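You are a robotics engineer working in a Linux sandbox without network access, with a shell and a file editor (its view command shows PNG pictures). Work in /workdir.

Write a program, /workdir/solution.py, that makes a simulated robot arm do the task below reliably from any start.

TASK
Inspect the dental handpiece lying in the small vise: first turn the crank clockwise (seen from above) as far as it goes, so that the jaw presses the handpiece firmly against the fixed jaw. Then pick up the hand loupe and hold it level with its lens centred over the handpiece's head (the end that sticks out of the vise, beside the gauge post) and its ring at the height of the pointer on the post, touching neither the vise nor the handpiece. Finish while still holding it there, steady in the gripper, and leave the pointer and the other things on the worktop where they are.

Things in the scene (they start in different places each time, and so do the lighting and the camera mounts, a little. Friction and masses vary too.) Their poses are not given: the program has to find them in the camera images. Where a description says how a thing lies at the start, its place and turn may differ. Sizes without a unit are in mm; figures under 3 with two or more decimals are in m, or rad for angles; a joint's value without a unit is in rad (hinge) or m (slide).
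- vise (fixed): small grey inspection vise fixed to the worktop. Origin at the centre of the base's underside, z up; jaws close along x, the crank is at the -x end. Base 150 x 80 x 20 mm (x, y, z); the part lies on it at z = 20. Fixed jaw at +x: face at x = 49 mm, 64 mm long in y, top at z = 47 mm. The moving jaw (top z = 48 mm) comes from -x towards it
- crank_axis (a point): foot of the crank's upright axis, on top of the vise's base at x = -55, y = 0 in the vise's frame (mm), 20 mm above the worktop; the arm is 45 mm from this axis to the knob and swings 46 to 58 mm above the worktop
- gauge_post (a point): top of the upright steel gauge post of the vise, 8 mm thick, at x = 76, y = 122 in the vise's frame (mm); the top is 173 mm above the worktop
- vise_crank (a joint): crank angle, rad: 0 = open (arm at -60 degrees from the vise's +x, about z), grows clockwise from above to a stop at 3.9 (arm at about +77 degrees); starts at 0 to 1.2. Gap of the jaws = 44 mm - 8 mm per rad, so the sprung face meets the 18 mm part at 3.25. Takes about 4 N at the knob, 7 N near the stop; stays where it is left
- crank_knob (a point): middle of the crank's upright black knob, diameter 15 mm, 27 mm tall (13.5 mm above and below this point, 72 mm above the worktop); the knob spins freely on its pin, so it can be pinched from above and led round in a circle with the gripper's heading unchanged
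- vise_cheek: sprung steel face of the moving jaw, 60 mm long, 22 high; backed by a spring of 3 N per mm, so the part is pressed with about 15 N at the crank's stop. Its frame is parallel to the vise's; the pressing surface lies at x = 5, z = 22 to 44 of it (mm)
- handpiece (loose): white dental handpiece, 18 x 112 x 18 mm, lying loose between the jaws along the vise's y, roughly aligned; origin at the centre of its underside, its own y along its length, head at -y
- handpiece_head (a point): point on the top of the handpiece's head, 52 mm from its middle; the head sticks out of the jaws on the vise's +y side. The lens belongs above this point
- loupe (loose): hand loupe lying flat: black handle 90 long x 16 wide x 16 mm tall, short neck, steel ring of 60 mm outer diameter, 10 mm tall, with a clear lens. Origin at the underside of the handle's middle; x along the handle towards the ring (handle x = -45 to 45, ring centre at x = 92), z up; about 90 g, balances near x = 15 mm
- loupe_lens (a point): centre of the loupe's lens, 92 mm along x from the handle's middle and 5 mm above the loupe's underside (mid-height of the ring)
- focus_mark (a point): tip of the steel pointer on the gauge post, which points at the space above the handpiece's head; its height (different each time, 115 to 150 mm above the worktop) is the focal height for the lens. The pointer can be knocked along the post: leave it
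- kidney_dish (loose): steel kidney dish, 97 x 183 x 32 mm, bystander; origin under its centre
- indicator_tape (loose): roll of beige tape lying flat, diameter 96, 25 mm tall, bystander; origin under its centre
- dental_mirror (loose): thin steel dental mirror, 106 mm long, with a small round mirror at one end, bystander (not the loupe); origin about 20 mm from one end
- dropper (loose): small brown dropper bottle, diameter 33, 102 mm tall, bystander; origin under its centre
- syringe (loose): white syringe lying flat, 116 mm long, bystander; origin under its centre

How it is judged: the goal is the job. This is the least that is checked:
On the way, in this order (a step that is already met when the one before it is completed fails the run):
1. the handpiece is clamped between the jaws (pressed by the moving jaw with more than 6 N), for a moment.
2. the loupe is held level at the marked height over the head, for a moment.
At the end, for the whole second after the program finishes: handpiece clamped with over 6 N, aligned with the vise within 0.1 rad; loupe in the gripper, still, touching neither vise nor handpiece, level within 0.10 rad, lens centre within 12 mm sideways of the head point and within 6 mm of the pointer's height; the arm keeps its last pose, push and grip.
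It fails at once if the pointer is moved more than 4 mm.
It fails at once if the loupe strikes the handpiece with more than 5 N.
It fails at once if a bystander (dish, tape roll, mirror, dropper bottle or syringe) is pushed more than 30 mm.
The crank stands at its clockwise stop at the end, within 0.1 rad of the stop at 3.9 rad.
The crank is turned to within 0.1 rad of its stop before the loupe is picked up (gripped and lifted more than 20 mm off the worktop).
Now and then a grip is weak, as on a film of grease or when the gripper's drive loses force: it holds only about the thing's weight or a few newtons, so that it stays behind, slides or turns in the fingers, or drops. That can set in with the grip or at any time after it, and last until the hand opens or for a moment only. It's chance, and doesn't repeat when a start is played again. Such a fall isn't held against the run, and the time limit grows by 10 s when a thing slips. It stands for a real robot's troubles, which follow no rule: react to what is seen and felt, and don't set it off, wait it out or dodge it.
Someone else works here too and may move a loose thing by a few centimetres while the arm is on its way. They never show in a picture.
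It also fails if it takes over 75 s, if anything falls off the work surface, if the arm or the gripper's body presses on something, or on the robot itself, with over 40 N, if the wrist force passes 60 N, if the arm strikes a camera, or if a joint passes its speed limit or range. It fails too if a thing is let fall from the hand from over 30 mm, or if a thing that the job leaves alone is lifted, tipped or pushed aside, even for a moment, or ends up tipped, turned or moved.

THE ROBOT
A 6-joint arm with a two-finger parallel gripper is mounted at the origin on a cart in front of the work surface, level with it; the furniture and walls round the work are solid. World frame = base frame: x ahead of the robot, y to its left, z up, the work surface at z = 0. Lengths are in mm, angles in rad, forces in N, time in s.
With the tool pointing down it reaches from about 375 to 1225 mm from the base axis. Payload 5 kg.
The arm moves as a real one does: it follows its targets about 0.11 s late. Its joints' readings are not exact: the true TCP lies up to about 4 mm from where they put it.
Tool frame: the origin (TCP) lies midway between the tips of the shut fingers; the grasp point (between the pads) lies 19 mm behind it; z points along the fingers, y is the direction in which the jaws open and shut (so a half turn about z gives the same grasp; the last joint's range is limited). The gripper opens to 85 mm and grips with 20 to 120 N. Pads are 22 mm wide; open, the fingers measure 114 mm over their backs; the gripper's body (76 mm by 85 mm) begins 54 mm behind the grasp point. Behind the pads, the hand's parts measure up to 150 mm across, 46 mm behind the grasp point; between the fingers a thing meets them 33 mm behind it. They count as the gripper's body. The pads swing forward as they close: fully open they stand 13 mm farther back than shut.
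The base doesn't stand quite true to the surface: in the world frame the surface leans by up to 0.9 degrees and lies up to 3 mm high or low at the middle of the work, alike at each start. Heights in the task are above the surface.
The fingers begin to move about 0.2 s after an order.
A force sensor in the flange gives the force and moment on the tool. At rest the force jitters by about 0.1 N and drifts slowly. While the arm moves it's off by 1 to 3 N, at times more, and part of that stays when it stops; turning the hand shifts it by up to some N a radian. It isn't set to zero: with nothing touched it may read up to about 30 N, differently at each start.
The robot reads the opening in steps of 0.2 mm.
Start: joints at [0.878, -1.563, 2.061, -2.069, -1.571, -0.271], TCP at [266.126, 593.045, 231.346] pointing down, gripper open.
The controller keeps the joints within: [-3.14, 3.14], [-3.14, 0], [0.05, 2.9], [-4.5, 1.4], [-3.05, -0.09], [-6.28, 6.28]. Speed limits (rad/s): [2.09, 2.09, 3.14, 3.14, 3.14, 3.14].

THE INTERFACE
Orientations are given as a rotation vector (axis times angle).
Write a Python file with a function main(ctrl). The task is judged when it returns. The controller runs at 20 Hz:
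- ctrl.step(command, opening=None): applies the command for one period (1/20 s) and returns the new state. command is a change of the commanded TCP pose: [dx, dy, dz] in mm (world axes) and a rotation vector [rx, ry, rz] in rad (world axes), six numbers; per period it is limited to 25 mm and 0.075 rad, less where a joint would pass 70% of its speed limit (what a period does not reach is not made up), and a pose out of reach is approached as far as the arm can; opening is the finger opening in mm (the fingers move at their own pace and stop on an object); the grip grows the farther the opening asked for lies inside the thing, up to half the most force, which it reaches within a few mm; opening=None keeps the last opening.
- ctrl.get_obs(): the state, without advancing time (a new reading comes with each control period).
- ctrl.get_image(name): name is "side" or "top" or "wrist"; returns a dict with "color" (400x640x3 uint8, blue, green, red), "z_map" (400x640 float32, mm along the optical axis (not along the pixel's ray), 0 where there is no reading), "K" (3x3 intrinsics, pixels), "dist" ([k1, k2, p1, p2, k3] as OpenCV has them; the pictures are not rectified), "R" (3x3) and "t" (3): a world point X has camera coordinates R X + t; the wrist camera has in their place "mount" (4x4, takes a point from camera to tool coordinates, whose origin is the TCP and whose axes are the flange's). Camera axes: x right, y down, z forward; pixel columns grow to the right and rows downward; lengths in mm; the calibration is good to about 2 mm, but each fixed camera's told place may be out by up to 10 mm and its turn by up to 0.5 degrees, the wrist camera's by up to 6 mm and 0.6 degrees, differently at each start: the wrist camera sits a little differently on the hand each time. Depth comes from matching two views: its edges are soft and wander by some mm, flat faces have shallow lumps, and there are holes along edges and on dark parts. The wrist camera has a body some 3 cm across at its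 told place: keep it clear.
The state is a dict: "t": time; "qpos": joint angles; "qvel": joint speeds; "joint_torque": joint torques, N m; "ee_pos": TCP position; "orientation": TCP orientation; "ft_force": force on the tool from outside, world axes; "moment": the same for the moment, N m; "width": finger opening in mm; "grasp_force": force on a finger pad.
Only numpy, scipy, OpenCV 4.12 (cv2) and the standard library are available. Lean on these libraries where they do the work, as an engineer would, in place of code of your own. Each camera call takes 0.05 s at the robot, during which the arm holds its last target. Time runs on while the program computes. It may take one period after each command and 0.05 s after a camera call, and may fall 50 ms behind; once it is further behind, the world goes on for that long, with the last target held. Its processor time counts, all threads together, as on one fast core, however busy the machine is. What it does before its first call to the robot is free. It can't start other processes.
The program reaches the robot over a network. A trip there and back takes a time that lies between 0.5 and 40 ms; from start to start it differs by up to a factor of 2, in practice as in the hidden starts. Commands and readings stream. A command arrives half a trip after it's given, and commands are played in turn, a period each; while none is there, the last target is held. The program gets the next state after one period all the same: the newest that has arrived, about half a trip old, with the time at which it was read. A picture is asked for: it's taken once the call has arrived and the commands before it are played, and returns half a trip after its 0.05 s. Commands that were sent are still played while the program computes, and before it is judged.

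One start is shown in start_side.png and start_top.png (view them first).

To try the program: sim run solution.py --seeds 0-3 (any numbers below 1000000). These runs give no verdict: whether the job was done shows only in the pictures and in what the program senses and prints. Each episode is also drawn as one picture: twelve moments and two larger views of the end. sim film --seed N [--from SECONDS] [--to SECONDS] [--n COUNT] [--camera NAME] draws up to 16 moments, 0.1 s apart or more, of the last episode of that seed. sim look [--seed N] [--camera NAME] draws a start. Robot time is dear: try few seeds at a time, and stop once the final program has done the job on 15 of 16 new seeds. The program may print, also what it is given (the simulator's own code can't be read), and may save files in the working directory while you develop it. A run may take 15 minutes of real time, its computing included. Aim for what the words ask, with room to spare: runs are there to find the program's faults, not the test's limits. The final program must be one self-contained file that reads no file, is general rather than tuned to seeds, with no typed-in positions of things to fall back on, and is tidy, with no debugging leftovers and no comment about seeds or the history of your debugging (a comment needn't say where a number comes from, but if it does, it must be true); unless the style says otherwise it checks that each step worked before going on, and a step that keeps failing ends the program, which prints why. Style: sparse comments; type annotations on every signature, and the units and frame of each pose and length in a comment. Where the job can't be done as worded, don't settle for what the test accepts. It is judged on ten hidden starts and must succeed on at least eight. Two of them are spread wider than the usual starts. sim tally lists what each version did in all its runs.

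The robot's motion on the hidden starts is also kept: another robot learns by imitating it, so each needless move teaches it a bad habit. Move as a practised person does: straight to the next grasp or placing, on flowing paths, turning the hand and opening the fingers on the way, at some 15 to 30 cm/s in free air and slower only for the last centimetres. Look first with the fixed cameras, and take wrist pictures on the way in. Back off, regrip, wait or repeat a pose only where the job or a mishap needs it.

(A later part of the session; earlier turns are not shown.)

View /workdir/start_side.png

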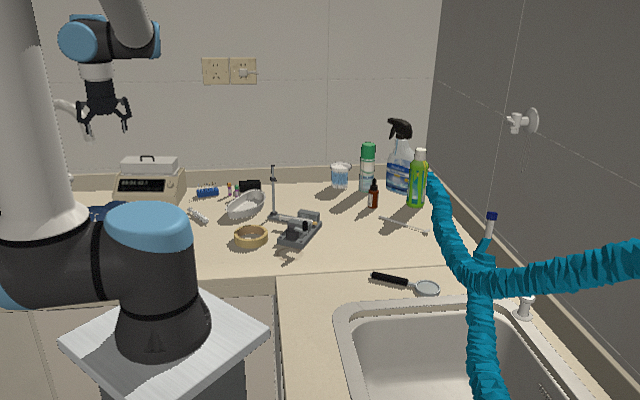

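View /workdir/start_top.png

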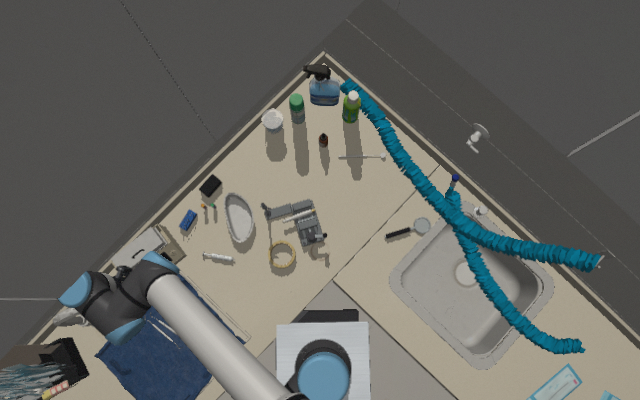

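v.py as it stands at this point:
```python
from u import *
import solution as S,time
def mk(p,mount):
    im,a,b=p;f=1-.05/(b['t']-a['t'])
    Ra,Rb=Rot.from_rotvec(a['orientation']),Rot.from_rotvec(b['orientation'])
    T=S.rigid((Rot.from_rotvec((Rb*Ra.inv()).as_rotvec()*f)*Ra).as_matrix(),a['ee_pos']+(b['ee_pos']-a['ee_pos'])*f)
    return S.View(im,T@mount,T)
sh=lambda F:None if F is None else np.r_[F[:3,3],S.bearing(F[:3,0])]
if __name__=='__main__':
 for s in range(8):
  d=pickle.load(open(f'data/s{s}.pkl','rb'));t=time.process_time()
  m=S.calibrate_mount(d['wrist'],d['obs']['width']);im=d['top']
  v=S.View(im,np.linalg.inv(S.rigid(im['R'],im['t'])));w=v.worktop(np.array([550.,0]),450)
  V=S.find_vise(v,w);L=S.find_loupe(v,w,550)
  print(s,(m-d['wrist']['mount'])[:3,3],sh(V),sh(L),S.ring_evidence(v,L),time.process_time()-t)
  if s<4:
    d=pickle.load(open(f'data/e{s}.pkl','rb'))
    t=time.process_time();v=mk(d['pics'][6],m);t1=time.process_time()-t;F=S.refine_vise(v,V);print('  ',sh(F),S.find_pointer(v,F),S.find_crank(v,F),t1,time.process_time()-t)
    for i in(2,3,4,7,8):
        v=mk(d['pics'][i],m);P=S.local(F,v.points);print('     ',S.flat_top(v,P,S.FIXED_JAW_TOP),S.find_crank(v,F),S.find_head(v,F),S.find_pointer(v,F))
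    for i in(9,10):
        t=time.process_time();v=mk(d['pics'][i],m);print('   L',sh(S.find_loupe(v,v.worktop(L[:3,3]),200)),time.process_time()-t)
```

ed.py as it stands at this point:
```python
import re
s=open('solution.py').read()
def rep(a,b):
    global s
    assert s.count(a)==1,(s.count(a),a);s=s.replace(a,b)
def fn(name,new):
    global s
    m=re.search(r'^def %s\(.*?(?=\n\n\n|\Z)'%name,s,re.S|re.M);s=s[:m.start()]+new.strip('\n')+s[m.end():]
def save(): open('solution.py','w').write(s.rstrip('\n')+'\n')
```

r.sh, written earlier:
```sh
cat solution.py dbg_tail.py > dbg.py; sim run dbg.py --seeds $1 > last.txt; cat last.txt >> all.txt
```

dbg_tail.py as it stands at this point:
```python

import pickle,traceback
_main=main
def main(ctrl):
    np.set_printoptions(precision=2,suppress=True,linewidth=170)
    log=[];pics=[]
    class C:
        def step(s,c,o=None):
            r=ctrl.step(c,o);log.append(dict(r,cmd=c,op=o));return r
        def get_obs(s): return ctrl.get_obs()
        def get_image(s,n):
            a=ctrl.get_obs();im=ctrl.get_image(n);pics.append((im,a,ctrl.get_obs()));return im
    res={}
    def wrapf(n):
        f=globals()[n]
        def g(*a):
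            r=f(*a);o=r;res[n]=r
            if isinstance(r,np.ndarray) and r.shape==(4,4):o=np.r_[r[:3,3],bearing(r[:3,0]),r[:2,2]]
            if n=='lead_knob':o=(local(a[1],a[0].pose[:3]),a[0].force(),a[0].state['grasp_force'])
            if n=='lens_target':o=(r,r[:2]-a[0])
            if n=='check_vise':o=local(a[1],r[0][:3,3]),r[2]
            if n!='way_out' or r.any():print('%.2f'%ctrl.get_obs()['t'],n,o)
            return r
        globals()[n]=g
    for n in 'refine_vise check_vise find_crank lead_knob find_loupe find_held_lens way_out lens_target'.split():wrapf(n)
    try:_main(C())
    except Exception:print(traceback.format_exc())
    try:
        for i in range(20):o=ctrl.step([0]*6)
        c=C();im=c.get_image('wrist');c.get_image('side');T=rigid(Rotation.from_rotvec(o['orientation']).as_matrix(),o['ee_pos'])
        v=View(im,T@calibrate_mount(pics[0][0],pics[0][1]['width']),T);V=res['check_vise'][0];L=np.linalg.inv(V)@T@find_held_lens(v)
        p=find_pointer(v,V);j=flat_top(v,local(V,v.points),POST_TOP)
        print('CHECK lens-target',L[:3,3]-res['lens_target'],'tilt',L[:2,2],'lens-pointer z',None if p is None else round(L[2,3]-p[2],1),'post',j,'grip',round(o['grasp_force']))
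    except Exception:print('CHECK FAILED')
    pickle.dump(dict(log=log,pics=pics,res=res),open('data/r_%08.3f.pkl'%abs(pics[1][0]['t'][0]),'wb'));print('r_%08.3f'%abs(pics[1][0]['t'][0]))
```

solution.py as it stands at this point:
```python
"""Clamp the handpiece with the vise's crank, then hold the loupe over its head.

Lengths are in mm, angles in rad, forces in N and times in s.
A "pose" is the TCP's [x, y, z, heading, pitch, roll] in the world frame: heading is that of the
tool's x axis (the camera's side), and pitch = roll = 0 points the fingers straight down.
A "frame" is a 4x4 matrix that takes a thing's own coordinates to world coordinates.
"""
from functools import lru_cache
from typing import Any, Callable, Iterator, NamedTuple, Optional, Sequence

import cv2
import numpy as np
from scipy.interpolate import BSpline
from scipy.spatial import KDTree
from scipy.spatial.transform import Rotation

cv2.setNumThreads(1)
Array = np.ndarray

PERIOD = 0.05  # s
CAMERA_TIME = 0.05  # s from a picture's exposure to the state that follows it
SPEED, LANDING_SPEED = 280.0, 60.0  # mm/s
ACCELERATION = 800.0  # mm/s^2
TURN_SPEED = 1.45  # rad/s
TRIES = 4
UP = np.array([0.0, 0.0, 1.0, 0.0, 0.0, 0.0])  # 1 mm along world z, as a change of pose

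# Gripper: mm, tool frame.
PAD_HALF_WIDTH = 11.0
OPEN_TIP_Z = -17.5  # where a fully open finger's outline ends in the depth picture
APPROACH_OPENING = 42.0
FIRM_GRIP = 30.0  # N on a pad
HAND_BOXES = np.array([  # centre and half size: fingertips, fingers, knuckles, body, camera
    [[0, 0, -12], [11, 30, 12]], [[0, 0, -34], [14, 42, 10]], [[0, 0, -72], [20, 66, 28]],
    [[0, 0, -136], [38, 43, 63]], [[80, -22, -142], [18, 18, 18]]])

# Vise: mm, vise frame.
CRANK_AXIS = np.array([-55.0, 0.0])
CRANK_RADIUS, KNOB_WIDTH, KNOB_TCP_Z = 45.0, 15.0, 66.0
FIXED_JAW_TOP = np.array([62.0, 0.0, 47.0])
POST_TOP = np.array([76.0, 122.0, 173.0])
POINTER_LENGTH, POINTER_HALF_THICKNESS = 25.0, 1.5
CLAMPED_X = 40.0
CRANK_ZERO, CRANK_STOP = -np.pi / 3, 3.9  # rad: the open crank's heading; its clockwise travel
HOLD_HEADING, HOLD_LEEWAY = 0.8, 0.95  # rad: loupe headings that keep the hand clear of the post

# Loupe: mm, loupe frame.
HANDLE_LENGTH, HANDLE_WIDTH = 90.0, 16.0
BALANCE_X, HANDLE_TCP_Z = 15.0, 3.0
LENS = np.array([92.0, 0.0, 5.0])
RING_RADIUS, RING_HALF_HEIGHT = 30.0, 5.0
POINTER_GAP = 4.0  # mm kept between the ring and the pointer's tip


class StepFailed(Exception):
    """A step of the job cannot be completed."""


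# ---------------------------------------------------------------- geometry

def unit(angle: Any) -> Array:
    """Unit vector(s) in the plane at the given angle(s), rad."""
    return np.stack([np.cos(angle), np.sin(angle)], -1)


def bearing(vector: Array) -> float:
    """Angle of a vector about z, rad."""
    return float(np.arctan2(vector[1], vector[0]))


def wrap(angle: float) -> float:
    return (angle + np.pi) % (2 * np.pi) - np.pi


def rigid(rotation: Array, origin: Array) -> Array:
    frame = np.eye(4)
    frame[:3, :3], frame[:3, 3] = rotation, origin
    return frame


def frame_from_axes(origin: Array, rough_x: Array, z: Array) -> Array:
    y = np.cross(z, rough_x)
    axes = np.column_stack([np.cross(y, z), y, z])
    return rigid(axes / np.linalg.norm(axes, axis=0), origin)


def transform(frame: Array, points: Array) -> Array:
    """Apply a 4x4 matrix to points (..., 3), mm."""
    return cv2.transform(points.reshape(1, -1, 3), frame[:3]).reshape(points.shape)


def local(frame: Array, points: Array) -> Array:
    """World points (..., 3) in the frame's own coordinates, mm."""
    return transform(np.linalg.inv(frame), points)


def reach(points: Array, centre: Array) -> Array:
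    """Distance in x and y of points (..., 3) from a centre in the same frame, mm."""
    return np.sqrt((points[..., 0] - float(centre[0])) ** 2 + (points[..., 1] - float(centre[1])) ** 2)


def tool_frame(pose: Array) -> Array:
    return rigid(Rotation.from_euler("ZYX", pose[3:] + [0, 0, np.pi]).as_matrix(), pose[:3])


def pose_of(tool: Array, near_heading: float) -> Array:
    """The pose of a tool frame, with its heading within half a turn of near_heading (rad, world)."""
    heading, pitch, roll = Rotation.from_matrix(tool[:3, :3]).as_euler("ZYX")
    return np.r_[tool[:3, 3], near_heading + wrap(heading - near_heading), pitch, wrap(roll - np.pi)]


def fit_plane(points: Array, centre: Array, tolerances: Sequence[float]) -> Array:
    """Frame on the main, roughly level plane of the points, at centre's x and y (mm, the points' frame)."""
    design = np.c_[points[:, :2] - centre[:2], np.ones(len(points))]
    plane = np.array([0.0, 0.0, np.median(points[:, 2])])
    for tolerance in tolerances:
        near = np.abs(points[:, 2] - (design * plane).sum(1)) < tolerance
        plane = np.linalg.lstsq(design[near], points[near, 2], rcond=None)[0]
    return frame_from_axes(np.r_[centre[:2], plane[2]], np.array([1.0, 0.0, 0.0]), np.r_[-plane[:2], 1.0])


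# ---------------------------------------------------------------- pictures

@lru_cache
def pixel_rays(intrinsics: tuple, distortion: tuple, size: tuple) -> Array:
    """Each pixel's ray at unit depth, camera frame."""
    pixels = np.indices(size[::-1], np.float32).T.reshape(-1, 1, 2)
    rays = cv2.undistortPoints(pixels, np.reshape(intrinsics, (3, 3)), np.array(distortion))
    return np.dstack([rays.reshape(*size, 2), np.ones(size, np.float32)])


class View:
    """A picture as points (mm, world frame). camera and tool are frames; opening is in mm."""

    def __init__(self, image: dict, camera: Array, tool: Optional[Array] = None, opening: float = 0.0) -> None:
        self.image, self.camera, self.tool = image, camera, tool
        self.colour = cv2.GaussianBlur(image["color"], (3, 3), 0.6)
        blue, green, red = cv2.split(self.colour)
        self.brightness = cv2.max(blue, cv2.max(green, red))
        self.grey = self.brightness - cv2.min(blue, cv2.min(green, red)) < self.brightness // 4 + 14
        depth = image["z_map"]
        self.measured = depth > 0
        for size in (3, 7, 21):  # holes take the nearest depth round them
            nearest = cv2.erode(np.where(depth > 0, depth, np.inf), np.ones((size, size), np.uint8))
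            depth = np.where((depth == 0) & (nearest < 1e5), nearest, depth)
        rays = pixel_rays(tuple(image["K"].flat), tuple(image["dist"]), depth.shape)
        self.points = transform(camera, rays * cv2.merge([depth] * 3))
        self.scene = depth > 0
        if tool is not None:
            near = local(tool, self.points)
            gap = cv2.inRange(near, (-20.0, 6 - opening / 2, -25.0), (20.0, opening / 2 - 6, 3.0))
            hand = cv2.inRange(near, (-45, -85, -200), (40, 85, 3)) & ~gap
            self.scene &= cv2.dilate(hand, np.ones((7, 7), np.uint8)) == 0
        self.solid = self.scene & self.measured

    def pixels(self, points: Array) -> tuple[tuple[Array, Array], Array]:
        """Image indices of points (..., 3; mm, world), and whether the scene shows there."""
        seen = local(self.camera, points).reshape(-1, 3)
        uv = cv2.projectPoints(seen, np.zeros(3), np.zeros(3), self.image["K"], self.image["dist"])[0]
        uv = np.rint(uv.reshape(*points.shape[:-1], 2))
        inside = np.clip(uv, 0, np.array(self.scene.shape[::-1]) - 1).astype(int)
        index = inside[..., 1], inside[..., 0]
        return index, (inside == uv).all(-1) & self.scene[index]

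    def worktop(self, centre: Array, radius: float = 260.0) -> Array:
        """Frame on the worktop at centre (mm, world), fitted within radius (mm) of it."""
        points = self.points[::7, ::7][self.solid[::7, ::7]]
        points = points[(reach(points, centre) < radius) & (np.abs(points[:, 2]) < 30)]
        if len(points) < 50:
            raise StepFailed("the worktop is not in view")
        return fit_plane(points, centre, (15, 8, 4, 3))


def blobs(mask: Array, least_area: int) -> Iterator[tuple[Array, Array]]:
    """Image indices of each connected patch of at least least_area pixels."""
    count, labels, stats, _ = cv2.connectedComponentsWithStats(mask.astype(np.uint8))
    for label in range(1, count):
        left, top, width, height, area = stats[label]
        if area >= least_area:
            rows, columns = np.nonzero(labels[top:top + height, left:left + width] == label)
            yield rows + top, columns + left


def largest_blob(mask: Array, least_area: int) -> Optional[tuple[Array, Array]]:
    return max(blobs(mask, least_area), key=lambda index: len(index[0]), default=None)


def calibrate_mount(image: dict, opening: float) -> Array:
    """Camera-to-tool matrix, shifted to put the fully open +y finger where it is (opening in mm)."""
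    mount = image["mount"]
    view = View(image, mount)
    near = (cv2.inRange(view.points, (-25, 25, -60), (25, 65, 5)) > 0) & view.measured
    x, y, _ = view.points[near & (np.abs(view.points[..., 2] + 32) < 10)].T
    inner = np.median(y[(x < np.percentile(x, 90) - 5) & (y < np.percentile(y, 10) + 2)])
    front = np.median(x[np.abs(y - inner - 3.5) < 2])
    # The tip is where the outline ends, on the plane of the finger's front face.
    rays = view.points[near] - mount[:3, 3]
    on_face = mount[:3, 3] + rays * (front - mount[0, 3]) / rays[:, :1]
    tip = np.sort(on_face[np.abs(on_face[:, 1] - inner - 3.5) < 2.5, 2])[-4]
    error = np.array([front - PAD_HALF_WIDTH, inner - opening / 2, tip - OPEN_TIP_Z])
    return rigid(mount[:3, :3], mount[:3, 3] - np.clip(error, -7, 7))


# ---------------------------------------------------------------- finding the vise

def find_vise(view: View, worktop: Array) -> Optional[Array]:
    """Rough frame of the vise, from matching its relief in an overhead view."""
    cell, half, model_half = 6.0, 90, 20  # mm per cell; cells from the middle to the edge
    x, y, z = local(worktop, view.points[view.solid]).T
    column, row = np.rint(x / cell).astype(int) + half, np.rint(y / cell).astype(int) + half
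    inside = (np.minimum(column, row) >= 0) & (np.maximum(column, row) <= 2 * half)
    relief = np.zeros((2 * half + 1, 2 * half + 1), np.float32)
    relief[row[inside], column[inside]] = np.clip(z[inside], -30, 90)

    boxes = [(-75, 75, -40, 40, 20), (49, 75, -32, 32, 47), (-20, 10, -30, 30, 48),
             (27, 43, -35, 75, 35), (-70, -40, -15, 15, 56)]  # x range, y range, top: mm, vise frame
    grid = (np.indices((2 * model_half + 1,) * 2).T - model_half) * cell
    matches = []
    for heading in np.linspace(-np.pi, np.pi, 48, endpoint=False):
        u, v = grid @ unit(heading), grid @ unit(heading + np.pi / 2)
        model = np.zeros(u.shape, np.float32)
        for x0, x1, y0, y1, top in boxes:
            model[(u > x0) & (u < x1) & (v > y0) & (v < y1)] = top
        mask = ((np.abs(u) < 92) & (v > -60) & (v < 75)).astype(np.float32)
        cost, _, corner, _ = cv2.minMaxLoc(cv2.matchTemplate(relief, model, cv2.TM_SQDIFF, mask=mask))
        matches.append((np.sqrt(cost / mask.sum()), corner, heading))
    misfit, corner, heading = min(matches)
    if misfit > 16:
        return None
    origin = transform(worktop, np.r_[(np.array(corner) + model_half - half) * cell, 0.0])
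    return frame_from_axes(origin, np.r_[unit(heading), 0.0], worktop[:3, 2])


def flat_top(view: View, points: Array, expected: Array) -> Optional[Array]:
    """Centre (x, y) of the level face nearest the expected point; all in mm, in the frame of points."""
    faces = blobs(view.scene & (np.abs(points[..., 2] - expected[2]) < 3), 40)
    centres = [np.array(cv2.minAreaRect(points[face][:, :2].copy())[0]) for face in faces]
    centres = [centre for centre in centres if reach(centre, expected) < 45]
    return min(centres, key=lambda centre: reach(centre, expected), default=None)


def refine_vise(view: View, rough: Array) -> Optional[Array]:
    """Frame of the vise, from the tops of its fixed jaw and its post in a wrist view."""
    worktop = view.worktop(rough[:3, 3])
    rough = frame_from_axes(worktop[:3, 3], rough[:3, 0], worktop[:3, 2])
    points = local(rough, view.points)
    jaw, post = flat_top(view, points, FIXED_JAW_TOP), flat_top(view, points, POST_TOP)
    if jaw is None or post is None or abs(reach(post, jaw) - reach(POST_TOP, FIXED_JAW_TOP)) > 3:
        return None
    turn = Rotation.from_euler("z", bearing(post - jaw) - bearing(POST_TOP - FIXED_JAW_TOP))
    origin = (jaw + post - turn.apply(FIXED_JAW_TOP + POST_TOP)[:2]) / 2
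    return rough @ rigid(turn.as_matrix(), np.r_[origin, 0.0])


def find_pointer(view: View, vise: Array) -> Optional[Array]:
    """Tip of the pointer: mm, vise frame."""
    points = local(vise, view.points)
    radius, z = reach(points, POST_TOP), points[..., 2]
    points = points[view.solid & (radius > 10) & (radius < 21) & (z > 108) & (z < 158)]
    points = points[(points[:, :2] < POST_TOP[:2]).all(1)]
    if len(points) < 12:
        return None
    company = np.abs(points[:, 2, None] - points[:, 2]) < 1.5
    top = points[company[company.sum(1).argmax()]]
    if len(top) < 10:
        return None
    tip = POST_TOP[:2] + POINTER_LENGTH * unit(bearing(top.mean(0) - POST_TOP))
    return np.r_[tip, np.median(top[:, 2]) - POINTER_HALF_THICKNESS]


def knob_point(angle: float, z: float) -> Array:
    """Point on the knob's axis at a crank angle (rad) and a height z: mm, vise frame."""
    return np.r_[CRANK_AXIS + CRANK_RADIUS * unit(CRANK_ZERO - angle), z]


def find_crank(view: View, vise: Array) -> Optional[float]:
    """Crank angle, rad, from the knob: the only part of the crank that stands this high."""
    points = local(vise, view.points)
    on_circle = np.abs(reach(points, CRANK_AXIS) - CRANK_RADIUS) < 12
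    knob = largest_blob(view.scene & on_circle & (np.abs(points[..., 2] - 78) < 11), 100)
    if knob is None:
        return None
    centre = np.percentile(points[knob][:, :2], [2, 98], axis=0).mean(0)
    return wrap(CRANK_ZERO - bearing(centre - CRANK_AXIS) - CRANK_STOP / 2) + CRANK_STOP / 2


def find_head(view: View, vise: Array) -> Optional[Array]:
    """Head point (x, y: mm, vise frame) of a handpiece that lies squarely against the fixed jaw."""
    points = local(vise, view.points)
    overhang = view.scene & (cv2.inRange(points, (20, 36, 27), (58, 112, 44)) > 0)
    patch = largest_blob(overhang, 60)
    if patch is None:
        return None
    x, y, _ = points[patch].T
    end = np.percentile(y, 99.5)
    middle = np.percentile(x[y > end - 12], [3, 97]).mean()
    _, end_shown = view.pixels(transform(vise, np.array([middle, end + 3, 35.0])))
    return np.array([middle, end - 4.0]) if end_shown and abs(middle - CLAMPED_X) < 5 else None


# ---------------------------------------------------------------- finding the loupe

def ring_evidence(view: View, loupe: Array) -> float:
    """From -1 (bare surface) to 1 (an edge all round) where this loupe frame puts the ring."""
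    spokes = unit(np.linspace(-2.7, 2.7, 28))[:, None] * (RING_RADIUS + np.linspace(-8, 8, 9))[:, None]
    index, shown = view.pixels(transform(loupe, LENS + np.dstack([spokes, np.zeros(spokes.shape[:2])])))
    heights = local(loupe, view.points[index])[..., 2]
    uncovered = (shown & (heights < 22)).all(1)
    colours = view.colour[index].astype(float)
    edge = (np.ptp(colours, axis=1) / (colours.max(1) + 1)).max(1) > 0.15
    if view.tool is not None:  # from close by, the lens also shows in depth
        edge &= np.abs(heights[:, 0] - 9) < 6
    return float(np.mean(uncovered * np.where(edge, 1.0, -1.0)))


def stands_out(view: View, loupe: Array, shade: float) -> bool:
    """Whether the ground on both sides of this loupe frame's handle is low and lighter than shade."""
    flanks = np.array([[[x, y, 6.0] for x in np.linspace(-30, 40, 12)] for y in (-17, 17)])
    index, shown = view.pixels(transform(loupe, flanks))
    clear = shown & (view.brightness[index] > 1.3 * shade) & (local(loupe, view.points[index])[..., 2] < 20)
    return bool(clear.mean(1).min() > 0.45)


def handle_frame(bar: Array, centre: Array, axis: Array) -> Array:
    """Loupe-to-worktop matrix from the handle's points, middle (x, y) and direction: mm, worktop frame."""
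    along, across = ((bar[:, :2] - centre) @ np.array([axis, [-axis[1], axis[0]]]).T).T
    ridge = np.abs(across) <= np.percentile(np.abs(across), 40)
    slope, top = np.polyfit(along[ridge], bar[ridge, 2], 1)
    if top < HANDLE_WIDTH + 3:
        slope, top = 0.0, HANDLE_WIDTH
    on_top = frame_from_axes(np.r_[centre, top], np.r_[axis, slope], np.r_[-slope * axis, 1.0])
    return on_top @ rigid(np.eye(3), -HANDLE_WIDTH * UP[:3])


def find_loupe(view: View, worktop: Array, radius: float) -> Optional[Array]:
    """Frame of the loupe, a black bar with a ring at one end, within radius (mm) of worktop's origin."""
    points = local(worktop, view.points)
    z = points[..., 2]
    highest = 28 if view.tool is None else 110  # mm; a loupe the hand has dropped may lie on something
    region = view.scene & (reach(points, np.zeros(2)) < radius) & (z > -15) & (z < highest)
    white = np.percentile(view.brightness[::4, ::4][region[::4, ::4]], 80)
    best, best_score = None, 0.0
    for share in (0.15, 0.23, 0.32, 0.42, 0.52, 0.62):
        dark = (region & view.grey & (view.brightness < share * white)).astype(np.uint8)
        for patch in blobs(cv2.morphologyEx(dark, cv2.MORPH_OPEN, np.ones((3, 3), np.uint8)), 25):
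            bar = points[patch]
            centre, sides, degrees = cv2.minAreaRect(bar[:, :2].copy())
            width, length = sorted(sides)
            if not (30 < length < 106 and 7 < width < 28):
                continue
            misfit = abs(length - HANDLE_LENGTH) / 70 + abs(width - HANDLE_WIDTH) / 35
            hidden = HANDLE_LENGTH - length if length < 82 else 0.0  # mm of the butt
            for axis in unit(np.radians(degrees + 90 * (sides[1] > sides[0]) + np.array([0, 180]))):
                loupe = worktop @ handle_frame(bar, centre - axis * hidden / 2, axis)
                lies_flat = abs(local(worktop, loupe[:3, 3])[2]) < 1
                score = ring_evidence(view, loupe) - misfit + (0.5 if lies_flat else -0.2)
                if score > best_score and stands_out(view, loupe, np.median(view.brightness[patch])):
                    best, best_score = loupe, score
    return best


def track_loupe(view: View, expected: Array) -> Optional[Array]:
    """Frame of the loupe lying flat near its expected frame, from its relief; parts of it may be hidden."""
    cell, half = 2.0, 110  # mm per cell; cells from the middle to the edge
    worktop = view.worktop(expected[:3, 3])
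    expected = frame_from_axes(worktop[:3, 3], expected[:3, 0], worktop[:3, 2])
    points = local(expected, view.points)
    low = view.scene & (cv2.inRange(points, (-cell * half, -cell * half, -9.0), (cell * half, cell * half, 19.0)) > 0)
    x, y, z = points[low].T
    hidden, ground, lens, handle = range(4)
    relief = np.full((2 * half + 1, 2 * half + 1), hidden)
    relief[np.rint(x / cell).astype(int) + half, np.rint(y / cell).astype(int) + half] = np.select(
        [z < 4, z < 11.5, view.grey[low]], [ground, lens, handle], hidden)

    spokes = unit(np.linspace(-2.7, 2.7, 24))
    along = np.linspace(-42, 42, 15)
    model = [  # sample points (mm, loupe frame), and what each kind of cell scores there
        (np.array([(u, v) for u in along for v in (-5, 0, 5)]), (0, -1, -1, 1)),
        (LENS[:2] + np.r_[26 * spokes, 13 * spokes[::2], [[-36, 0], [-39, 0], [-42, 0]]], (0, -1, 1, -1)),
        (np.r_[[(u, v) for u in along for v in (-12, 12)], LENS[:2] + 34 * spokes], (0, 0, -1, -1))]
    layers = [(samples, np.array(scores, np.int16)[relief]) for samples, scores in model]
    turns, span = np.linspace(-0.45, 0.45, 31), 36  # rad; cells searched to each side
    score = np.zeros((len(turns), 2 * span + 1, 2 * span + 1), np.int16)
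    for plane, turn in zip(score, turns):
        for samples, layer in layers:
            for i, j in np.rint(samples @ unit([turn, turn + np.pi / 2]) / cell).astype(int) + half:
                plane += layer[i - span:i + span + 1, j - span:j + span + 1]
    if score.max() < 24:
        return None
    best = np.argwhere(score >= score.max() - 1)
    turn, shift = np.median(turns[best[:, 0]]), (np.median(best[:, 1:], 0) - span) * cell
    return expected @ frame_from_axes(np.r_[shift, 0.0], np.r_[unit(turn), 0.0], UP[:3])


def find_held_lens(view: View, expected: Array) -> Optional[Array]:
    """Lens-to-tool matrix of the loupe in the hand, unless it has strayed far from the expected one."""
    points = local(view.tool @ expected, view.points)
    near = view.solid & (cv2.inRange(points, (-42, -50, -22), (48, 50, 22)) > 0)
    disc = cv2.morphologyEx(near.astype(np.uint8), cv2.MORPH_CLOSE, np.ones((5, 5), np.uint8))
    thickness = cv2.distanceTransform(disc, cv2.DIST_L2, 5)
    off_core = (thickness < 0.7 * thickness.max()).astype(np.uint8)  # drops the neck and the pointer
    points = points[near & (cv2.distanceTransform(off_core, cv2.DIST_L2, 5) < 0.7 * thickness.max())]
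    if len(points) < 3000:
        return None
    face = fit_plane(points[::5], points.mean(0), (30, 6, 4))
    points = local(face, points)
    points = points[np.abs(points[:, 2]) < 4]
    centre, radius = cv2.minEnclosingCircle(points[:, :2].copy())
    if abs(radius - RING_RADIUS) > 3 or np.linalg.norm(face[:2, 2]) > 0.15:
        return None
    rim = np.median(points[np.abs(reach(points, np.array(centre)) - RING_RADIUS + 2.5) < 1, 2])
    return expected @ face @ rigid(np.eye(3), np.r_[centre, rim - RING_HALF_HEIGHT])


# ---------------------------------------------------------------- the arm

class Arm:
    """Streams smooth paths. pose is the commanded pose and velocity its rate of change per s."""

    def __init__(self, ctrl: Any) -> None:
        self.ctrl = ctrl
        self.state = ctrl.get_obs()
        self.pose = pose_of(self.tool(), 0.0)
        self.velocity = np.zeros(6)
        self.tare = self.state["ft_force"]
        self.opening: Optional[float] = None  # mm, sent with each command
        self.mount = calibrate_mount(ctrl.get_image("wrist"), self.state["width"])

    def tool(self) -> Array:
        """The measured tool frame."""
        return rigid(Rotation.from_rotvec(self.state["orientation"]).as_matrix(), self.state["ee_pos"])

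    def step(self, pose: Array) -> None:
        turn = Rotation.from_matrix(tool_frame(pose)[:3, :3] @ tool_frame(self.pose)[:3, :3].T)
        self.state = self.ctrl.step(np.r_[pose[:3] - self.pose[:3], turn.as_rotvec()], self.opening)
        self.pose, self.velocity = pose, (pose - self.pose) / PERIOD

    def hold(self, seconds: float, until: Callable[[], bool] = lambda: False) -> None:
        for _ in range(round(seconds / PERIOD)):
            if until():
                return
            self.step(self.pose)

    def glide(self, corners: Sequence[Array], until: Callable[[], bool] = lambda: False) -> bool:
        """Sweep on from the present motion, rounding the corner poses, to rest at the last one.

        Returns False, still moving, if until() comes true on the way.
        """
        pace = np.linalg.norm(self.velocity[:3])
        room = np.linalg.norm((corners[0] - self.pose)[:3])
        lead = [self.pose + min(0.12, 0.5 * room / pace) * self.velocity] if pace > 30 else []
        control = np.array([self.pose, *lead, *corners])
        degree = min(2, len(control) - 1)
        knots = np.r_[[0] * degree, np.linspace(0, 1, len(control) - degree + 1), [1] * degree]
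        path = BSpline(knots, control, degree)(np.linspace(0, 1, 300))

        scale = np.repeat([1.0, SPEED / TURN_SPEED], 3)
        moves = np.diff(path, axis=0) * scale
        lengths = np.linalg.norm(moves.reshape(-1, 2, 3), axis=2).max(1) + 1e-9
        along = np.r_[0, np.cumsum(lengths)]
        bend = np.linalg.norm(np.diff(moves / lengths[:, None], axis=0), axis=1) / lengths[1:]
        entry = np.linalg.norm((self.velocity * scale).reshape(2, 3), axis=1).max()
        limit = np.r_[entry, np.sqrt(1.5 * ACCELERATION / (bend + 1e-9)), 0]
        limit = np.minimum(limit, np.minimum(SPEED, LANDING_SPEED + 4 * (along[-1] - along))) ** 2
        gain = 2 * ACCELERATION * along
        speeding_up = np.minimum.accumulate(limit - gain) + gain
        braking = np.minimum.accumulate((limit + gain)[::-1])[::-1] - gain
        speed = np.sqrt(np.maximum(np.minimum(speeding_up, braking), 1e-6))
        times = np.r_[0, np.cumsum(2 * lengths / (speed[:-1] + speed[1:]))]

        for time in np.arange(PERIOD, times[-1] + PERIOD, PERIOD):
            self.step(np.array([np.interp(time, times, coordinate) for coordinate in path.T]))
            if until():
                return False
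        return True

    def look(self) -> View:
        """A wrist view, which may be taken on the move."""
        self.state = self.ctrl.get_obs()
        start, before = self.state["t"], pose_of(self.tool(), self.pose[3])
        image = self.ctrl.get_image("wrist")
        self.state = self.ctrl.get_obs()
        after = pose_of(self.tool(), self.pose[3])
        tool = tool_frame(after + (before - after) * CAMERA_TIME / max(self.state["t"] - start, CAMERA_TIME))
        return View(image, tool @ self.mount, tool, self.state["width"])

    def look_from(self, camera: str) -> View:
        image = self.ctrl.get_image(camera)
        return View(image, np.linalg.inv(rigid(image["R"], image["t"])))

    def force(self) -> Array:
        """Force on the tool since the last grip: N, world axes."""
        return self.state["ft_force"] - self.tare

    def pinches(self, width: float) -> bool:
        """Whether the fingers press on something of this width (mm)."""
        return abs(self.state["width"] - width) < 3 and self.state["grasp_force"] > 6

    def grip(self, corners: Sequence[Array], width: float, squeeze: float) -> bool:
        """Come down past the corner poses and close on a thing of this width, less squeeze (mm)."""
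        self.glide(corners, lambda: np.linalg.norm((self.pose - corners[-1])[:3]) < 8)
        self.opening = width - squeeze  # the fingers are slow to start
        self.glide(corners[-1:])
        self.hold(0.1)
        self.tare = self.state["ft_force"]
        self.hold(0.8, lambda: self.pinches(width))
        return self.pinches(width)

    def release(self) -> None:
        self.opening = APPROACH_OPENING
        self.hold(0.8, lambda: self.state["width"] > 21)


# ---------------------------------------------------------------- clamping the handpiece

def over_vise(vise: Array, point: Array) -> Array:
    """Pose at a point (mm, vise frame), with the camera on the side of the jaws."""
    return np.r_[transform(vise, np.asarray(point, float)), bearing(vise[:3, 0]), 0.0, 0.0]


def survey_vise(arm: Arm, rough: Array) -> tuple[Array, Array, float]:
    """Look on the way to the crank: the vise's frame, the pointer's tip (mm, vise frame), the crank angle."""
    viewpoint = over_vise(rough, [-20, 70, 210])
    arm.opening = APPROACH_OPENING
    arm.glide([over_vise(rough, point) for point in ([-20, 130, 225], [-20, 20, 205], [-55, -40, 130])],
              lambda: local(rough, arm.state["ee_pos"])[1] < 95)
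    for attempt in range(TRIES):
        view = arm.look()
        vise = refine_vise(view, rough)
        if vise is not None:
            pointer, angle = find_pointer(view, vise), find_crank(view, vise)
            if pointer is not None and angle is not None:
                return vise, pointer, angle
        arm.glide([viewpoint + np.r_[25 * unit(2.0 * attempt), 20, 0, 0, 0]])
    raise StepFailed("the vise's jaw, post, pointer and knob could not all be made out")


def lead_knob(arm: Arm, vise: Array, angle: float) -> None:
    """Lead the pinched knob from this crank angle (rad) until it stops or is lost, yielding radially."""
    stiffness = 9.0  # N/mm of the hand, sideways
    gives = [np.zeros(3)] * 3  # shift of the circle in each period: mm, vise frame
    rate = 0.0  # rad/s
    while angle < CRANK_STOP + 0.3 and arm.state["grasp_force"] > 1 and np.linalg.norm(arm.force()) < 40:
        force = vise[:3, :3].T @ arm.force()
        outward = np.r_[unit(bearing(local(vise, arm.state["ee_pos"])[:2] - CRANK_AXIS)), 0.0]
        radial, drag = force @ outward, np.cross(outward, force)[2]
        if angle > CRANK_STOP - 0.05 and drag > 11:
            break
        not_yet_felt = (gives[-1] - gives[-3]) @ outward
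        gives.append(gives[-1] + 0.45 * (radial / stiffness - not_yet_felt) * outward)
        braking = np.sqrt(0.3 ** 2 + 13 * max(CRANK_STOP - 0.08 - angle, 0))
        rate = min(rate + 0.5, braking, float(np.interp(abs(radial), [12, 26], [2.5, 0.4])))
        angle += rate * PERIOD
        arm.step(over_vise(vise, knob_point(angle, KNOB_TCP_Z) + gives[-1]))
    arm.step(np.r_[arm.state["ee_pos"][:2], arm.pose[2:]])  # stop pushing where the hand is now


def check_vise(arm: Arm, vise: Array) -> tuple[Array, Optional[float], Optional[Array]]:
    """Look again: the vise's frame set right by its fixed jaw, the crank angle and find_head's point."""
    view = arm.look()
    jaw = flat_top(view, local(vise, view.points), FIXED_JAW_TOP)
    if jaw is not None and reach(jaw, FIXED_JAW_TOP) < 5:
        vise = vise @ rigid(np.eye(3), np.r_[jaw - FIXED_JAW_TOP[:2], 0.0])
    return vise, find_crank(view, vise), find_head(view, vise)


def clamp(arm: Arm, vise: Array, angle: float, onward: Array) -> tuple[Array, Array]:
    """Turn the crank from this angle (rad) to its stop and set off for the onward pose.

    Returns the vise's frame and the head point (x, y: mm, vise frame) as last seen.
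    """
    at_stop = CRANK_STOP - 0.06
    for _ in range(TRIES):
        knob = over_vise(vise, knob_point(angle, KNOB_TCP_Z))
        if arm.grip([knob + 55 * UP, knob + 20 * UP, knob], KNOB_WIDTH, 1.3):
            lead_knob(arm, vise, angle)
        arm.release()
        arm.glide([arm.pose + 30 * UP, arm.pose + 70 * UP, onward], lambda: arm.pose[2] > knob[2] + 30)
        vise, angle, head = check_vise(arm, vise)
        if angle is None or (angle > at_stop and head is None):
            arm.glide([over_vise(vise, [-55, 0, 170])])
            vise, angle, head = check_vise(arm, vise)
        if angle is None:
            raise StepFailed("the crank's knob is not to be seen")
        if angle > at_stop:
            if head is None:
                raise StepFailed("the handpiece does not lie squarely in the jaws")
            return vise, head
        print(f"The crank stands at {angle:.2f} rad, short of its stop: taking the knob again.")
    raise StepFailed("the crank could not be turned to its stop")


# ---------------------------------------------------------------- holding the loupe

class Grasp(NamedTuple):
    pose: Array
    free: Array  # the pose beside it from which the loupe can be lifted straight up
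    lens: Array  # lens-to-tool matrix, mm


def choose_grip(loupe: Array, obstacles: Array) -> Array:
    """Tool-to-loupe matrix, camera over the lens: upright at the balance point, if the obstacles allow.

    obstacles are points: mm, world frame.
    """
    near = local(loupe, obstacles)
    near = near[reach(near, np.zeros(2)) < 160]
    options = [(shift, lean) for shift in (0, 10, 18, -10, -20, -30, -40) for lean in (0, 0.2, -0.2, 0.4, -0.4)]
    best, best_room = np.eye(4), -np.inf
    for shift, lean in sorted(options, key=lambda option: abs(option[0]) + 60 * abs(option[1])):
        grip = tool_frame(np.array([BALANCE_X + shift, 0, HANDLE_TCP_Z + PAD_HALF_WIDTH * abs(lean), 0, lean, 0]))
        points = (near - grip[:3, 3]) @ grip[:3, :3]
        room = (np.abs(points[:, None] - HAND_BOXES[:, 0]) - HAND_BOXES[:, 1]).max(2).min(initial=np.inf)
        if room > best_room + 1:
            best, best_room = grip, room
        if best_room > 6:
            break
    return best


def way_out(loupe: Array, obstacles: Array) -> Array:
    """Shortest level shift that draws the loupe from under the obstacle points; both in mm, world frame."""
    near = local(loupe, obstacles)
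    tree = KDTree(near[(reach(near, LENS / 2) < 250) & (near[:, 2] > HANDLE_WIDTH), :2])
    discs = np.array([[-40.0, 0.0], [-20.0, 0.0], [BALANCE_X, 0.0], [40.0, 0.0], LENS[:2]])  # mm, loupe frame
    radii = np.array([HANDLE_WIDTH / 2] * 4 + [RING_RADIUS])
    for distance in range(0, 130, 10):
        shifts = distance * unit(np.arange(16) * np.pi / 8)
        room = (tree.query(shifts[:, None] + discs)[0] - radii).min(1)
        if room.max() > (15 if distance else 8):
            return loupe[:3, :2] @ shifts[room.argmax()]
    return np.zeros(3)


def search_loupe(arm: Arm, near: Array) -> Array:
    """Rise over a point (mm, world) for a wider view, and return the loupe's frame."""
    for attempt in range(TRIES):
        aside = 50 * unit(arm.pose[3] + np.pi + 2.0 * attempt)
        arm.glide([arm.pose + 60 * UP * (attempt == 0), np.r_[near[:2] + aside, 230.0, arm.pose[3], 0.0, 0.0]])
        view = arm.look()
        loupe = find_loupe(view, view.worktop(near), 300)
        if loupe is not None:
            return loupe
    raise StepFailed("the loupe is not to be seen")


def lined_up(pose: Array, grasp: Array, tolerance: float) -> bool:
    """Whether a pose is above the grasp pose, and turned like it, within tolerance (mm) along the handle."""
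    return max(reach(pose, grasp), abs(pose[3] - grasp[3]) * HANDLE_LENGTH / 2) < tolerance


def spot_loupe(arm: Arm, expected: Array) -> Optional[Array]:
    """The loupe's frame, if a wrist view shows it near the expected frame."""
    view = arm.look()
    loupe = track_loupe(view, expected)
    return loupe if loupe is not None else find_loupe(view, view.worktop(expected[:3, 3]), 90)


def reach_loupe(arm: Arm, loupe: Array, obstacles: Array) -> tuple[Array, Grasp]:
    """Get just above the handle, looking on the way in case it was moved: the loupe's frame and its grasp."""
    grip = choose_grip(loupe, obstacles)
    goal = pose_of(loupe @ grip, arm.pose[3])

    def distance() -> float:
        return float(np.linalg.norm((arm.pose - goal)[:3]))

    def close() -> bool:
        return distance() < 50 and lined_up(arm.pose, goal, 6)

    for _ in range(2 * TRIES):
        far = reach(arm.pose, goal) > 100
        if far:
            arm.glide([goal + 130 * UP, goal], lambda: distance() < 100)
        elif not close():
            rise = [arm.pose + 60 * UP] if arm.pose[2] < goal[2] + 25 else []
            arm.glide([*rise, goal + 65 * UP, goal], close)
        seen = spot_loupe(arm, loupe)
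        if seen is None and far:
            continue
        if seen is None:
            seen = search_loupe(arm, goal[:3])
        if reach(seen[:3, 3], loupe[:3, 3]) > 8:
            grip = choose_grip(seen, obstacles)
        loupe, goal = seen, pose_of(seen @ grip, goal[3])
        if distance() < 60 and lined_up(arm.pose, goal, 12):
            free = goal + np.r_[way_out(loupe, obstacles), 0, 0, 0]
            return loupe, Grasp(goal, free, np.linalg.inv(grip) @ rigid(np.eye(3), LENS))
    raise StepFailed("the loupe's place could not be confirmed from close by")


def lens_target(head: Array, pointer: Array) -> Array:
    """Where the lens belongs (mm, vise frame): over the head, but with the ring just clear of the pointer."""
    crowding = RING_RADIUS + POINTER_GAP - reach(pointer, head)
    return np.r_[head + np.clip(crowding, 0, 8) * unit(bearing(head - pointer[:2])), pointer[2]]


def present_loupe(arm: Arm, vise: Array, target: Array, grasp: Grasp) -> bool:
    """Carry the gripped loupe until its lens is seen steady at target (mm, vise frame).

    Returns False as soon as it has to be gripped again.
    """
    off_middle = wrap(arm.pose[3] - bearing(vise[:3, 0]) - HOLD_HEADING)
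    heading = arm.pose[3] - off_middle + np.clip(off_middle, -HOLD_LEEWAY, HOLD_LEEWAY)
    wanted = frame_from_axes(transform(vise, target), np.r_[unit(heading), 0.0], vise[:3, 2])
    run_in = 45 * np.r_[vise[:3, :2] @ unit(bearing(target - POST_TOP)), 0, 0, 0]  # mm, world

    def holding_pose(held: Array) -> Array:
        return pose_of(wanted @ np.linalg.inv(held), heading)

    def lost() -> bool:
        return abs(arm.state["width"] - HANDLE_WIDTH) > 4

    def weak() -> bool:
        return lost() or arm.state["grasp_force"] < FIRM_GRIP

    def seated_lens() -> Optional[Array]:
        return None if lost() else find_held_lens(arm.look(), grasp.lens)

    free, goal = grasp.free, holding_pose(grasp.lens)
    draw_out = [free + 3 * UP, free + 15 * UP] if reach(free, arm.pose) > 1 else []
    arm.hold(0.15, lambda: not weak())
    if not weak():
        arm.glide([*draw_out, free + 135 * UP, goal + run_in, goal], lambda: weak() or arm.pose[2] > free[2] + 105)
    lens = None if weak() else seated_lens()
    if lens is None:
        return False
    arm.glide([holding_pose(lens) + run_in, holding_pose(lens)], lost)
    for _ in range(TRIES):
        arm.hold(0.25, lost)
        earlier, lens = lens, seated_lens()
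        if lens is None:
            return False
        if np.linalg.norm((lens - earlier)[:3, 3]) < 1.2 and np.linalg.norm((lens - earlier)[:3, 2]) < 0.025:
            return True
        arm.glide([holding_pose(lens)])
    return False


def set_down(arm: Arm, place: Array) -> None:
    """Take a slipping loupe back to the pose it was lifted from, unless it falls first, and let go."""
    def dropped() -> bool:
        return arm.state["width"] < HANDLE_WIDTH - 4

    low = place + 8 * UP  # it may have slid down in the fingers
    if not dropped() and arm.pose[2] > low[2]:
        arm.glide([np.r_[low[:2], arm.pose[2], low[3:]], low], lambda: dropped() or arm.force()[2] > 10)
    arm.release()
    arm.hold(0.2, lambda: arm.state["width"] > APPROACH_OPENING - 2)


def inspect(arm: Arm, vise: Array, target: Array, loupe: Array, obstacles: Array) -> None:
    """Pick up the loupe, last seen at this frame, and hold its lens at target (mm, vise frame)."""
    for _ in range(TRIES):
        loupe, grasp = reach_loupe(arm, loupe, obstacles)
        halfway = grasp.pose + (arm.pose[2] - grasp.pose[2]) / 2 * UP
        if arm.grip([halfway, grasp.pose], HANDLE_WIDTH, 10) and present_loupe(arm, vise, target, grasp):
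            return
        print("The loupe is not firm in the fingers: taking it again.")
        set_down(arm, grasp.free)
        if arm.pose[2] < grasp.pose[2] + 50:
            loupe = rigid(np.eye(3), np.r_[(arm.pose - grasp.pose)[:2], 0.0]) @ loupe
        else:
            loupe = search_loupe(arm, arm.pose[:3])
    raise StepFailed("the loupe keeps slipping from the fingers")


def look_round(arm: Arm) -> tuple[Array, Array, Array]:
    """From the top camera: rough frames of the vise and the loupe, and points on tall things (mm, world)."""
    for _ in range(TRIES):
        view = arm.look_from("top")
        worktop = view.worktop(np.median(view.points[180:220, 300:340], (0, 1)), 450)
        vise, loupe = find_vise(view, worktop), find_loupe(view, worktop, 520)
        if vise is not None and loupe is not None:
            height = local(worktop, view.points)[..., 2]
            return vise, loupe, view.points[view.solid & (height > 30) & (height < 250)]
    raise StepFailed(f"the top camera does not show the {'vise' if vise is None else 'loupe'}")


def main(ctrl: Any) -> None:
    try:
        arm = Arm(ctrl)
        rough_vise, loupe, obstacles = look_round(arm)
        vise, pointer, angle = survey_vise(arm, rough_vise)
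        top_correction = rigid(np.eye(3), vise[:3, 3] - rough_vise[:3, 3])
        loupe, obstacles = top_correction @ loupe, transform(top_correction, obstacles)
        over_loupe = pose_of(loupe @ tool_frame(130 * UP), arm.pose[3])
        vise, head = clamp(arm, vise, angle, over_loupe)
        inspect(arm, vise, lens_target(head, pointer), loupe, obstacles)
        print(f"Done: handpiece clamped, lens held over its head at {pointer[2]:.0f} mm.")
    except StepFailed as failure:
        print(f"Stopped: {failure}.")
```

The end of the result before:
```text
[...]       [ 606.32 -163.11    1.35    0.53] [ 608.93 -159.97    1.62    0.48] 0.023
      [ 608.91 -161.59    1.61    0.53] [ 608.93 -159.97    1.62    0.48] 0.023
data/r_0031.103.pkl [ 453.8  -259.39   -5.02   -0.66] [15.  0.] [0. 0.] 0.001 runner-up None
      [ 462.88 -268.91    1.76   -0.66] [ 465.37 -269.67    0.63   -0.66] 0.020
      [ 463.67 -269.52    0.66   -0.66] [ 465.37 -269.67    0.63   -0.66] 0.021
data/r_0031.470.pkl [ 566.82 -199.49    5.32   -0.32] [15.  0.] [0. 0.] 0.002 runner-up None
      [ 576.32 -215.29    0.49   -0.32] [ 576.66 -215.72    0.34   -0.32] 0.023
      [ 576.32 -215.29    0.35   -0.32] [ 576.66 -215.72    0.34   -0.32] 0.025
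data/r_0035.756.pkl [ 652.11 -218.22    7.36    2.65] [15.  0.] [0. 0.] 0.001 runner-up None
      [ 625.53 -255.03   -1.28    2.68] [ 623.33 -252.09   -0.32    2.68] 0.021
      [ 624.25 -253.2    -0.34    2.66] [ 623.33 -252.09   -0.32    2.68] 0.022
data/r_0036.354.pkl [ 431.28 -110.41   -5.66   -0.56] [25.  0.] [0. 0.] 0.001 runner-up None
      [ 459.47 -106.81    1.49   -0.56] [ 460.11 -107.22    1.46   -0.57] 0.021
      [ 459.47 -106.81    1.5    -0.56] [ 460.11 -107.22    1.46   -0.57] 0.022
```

```bash
cd /workdir; cat > v6.py <<'E'
from v import *
np.set_printoptions(precision=1)
for k in('0024.409','0020.972','0036.354','0010.367'):
    d=pickle.load(open(f'data/r_{k}.pkl','rb'));p=d['pics'];m=S.calibrate_mount(p[0][0],p[0][1]['width']);im=p[1][0]
    if k=='0024.409':
        w=S.View(p[2][0],m);P=w.points[cv2.erode((w.points[...,2]<3).astype(np.uint8),np.ones((7,7)))>0]
        for z in range(0,100,8):
            q=P[(-P[:,2]>z)&(-P[:,2]<z+8)]
            if len(q):print(z,z+8,np.percentile(abs(q[:,:2]),99.5,axis=0))
    v=S.View(im,np.linalg.inv(S.rigid(im['R'],im['t'])))
    class A:
        def look_from(s,n):return v
    V,L,O=S.look_round(A());P=S.local(L@S.tool_frame(np.array([15.,0,3,0,0,0])),O)
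    r=(np.abs(P[:, None] - S.HAND_BOXES[:, 0]) - S.HAND_BOXES[:, 1]).max(2);print(k,r.min(0),P[r.min(1).argsort()[:3]])
E
python3 v6.py
```

```text
8 16 [11.4 31.9]
16 24 [11.7 32.9]
24 32 [11.7 33.3]
32 40 [12.3 32.4]
40 48 [14.1 43. ]
48 56 [14.2 51.5]
56 64 [14.1 54.7]
64 72 [17.9 57. ]
72 80 [18.8 59.5]
80 88 [18.5 62.1]
88 96 [21.4 61.6]
0024.409 [23.5 13.6 -4.9 12.5 46.6] [[-14.6 -61.1 -62.2]
 [-17.7 -61.6 -64.1]
 [-14.2 -64.3 -45.8]]
0020.972 [19.4 10.6 -0.8  5.9 75.9] [[-19.2  60.3 -50.3]
 [-16.6  65.5 -44.8]
 [-19.6  64.6 -48.2]]
0036.354 [24.5 14.5  2.7 14.7 74. ] [[-22.7 -59.5 -45. ]
 [-26.7 -61.8 -60.2]
 [-27.2 -57.3 -55.6]]
0010.367 [  5.   -9.3 -19.4  -7.7  41.4] [[ -0.6 -32.2 -64.2]
 [ -0.9 -26.8 -71.9]
 [  1.1 -34.1 -73.8]]
```

```bash
cd /workdir; python3 - <<'E'
from ed import *
rep('''fingertips, fingers, knuckles, body, camera
    [[0, 0, -12], [11, 30, 12]], [[0, 0, -34], [14, 42, 10]], [[0, 0, -72], [20, 66, 28]],
    [[0, 0, -136], [38, 43, 63]], [[80, -22, -142], [18, 18, 18]]])''','''the fingers in four tiers, the body, the camera
    [[0, 0, -21], [12, 29, 21]], [[0, 0, -49], [14, 46, 7]], [[0, 0, -64], [16, 53, 8]],
    [[0, 0, -86], [21, 60, 14]], [[0, 0, -136], [38, 43, 63]], [[80, -22, -142], [18, 18, 18]]])''')
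rep("APPROACH_OPENING = 42.0\n","KNOB_OPENING, HANDLE_OPENING = 42.0, 34.0\n")
rep('''    def release(self) -> None:
        self.opening = APPROACH_OPENING
''','''    def release(self, opening: float) -> None:
        """Open to this width (mm), waiting only until the fingers have let go."""
        self.opening = opening
''')
rep("    arm.opening = APPROACH_OPENING","    arm.opening = KNOB_OPENING")
rep('''    arm.release()
    arm.hold(0.2, lambda: arm.state["width"] > APPROACH_OPENING - 2)''',"    arm.release(HANDLE_OPENING)")
rep("arm.release()","arm.release(KNOB_OPENING)")
rep("    grip = choose_grip(loupe, obstacles)\n","    arm.opening = HANDLE_OPENING\n    grip = choose_grip(loupe, obstacles)\n")
rep("if best_room > 6:","if best_room > 5:")
rep("        over_loupe =","        knob = transform(vise, knob_point(angle, KNOB_TCP_Z))\n        obstacles = obstacles[reach(obstacles, knob) > 22]  # the knob is about to be turned away\n        over_loupe =")
save()
E
sed -i "s/lead_knob find_loupe/lead_knob choose_grip track_loupe find_loupe/" dbg_tail.py; sh r.sh 1,9,11,14,16; grep -vE "crank|vise|lead_knob" last.txt
```

```text
seed 1: ran (15.09 s, 0.13 s of it while the program computed)
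  peaks (forces smoothed over 0.04 s; joint_speed as a share of its limit): {'wrist_N': 26.98, 'joint_speed': 0.59}
  printed:
    0.27 find_loupe [ 615.49 -242.5    -4.23   -2.89    0.01   -0.01]
    6.97 lens_target (array([ 40.11,  71.83, 116.54]), array([0., 0.]))
    6.97 choose_grip [25.  0.  3.  0.  0. -0.]
    9.10 track_loupe [ 625.12 -264.01   -0.83   -2.89    0.      0.  ]
    9.10 choose_grip [33.   0.   5.2  0.  -0.2 -0. ]
    9.57 track_loupe [ 624.62 -262.07   -0.62   -2.89    0.     -0.  ]
    11.00 find_held_lens [ 59.11   1.33 -11.18  -0.    -0.23  -0.  ]
    12.63 find_held_lens [ 58.71   1.17 -11.07  -0.    -0.23  -0.  ]
    Done: handpiece clamped, lens held over its head at 117 mm.
    CHECK FAILED
    r_0024.409
seed 9: ran (14.77 s, 0.16 s of it while the program computed)
  peaks (forces smoothed over 0.04 s; joint_speed as a share of its limit): {'wrist_N': 30.57, 'joint_speed': 0.5}; upsets: ['loupe was moved 22 mm at 8.3 s']
  printed:
    0.30 find_loupe [ 502.35 -246.63    0.95    1.47    0.     -0.01]
    7.32 lens_target (array([ 38.98,  76.37, 130.64]), array([-0.73, -0.76]))
    7.32 choose_grip [15.  0.  3.  0.  0. -0.]
    8.65 track_loupe [ 472.32 -262.01    0.07    1.42    0.     -0.01]
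    8.65 choose_grip [15.  0.  3.  0.  0. -0.]
    9.13 track_loupe [ 476.13 -263.58    0.02    1.45    0.01   -0.  ]
    10.57 find_held_lens [76.81  1.04 -2.49 -0.   -0.01 -0.  ]
    12.30 find_held_lens [76.86  1.16 -2.4  -0.   -0.01 -0.  ]
    Done: handpiece clamped, lens held over its head at 131 mm.
    CHECK FAILED
    r_0025.822
seed 11: ran (15.63 s, 0.14 s of it while the program computed)
  peaks (forces smoothed over 0.04 s; joint_speed as a share of its limit): {'wrist_N': 30.2, 'joint_speed': 0.26}
  printed:
    0.28 find_loupe [ 566.51 -266.27   -0.42   -1.45    0.01   -0.01]
    6.70 lens_target (array([ 38.79,  76.67, 136.65]), array([-1.36, -1.37]))
    6.70 choose_grip [15.  0.  3.  0.  0. -0.]
    8.53 track_loupe [ 580.86 -271.18   -0.18   -1.42    0.02   -0.  ]
    9.02 track_loupe [ 580.57 -269.2    -1.01   -1.42    0.02   -0.  ]
    9.02 way_out [-30.8   51.49   0.61]
    10.89 find_held_lens [77.84  1.11 -2.71  0.   -0.    0.  ]
    13.17 find_held_lens [77.61  1.05 -2.67  0.   -0.    0.  ]
    Done: handpiece clamped, lens held over its head at 137 mm.
    CHECK FAILED
    r_0005.915
seed 14: ran (15.62 s, 0.14 s of it while the program computed)
  peaks (forces smoothed over 0.04 s; joint_speed as a share of its limit): {'wrist_N': 25.85, 'joint_speed': 0.49}
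  printed:
    0.28 find_loupe [ 634.5  -258.51    3.67    1.54    0.01   -0.01]
    6.88 lens_target (array([ 40.82,  72.83, 135.26]), array([0., 0.]))
    6.88 choose_grip [25.  0.  3.  0.  0. -0.]
    8.01 track_loupe [ 635.06 -273.86    0.74    1.48    0.01   -0.  ]
    8.48 track_loupe [ 635.06 -273.86    0.69    1.5     0.01   -0.  ]
    8.48 way_out [-13.08  15.13   0.17]
    The loupe is not firm in the fingers: taking it again.
    9.73 choose_grip [15.  0.  3.  0.  0. -0.]
    10.51 track_loupe [ 623.53 -260.52    0.74    1.5     0.01   -0.  ]
    11.88 find_held_lens [76.73  0.76 -1.99  0.   -0.01  0.  ]
    13.16 find_held_lens [76.77  0.68 -2.03  0.   -0.    0.  ]
    Done: handpiece clamped, lens held over its head at 135 mm.
    CHECK FAILED
    r_0020.972
seed 16: ran (15.68 s, 0.24 s of it while the program computed)
  peaks (forces smoothed over 0.04 s; joint_speed as a share of its limit): {'wrist_N': 24.97, 'joint_speed': 0.59}; upsets: ['loupe was moved 20 mm at 8.2 s']
  printed:
    0.32 find_loupe [ 610.82 -338.83    6.7     2.85    0.01   -0.  ]
    6.75 lens_target (array([ 40.45,  68.43, 143.56]), array([0., 0.]))
    6.75 choose_grip [33.    0.    7.4   0.   -0.39 -0.  ]
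    8.88 track_loupe [ 637.22 -336.59    0.37    2.83    0.     -0.  ]
    8.93 choose_grip [33.    0.    7.4   0.   -0.39 -0.  ]
    9.40 track_loupe [ 635.92 -334.07   -0.31    2.86    0.     -0.  ]
    9.40 way_out [-54.77  43.6    0.13]
    11.37 find_held_lens [ 57.47   2.15 -20.07  -0.    -0.43  -0.01]
    13.24 find_held_lens [ 58.23   1.75 -20.75  -0.    -0.43  -0.  ]
    Done: handpiece clamped, lens held over its head at 144 mm.
    CHECK FAILED
    r_0010.367
seed 1 drawn, picture: /workdir/pics/film_46_1.png
seed 9 drawn, picture: /workdir/pics/film_46_9.png
seed 11 drawn, picture: /workdir/pics/film_46_11.png
seed 14 drawn, picture: /workdir/pics/film_46_14.png
seed 16 drawn, picture: /workdir/pics/film_46_16.png
5 run
```

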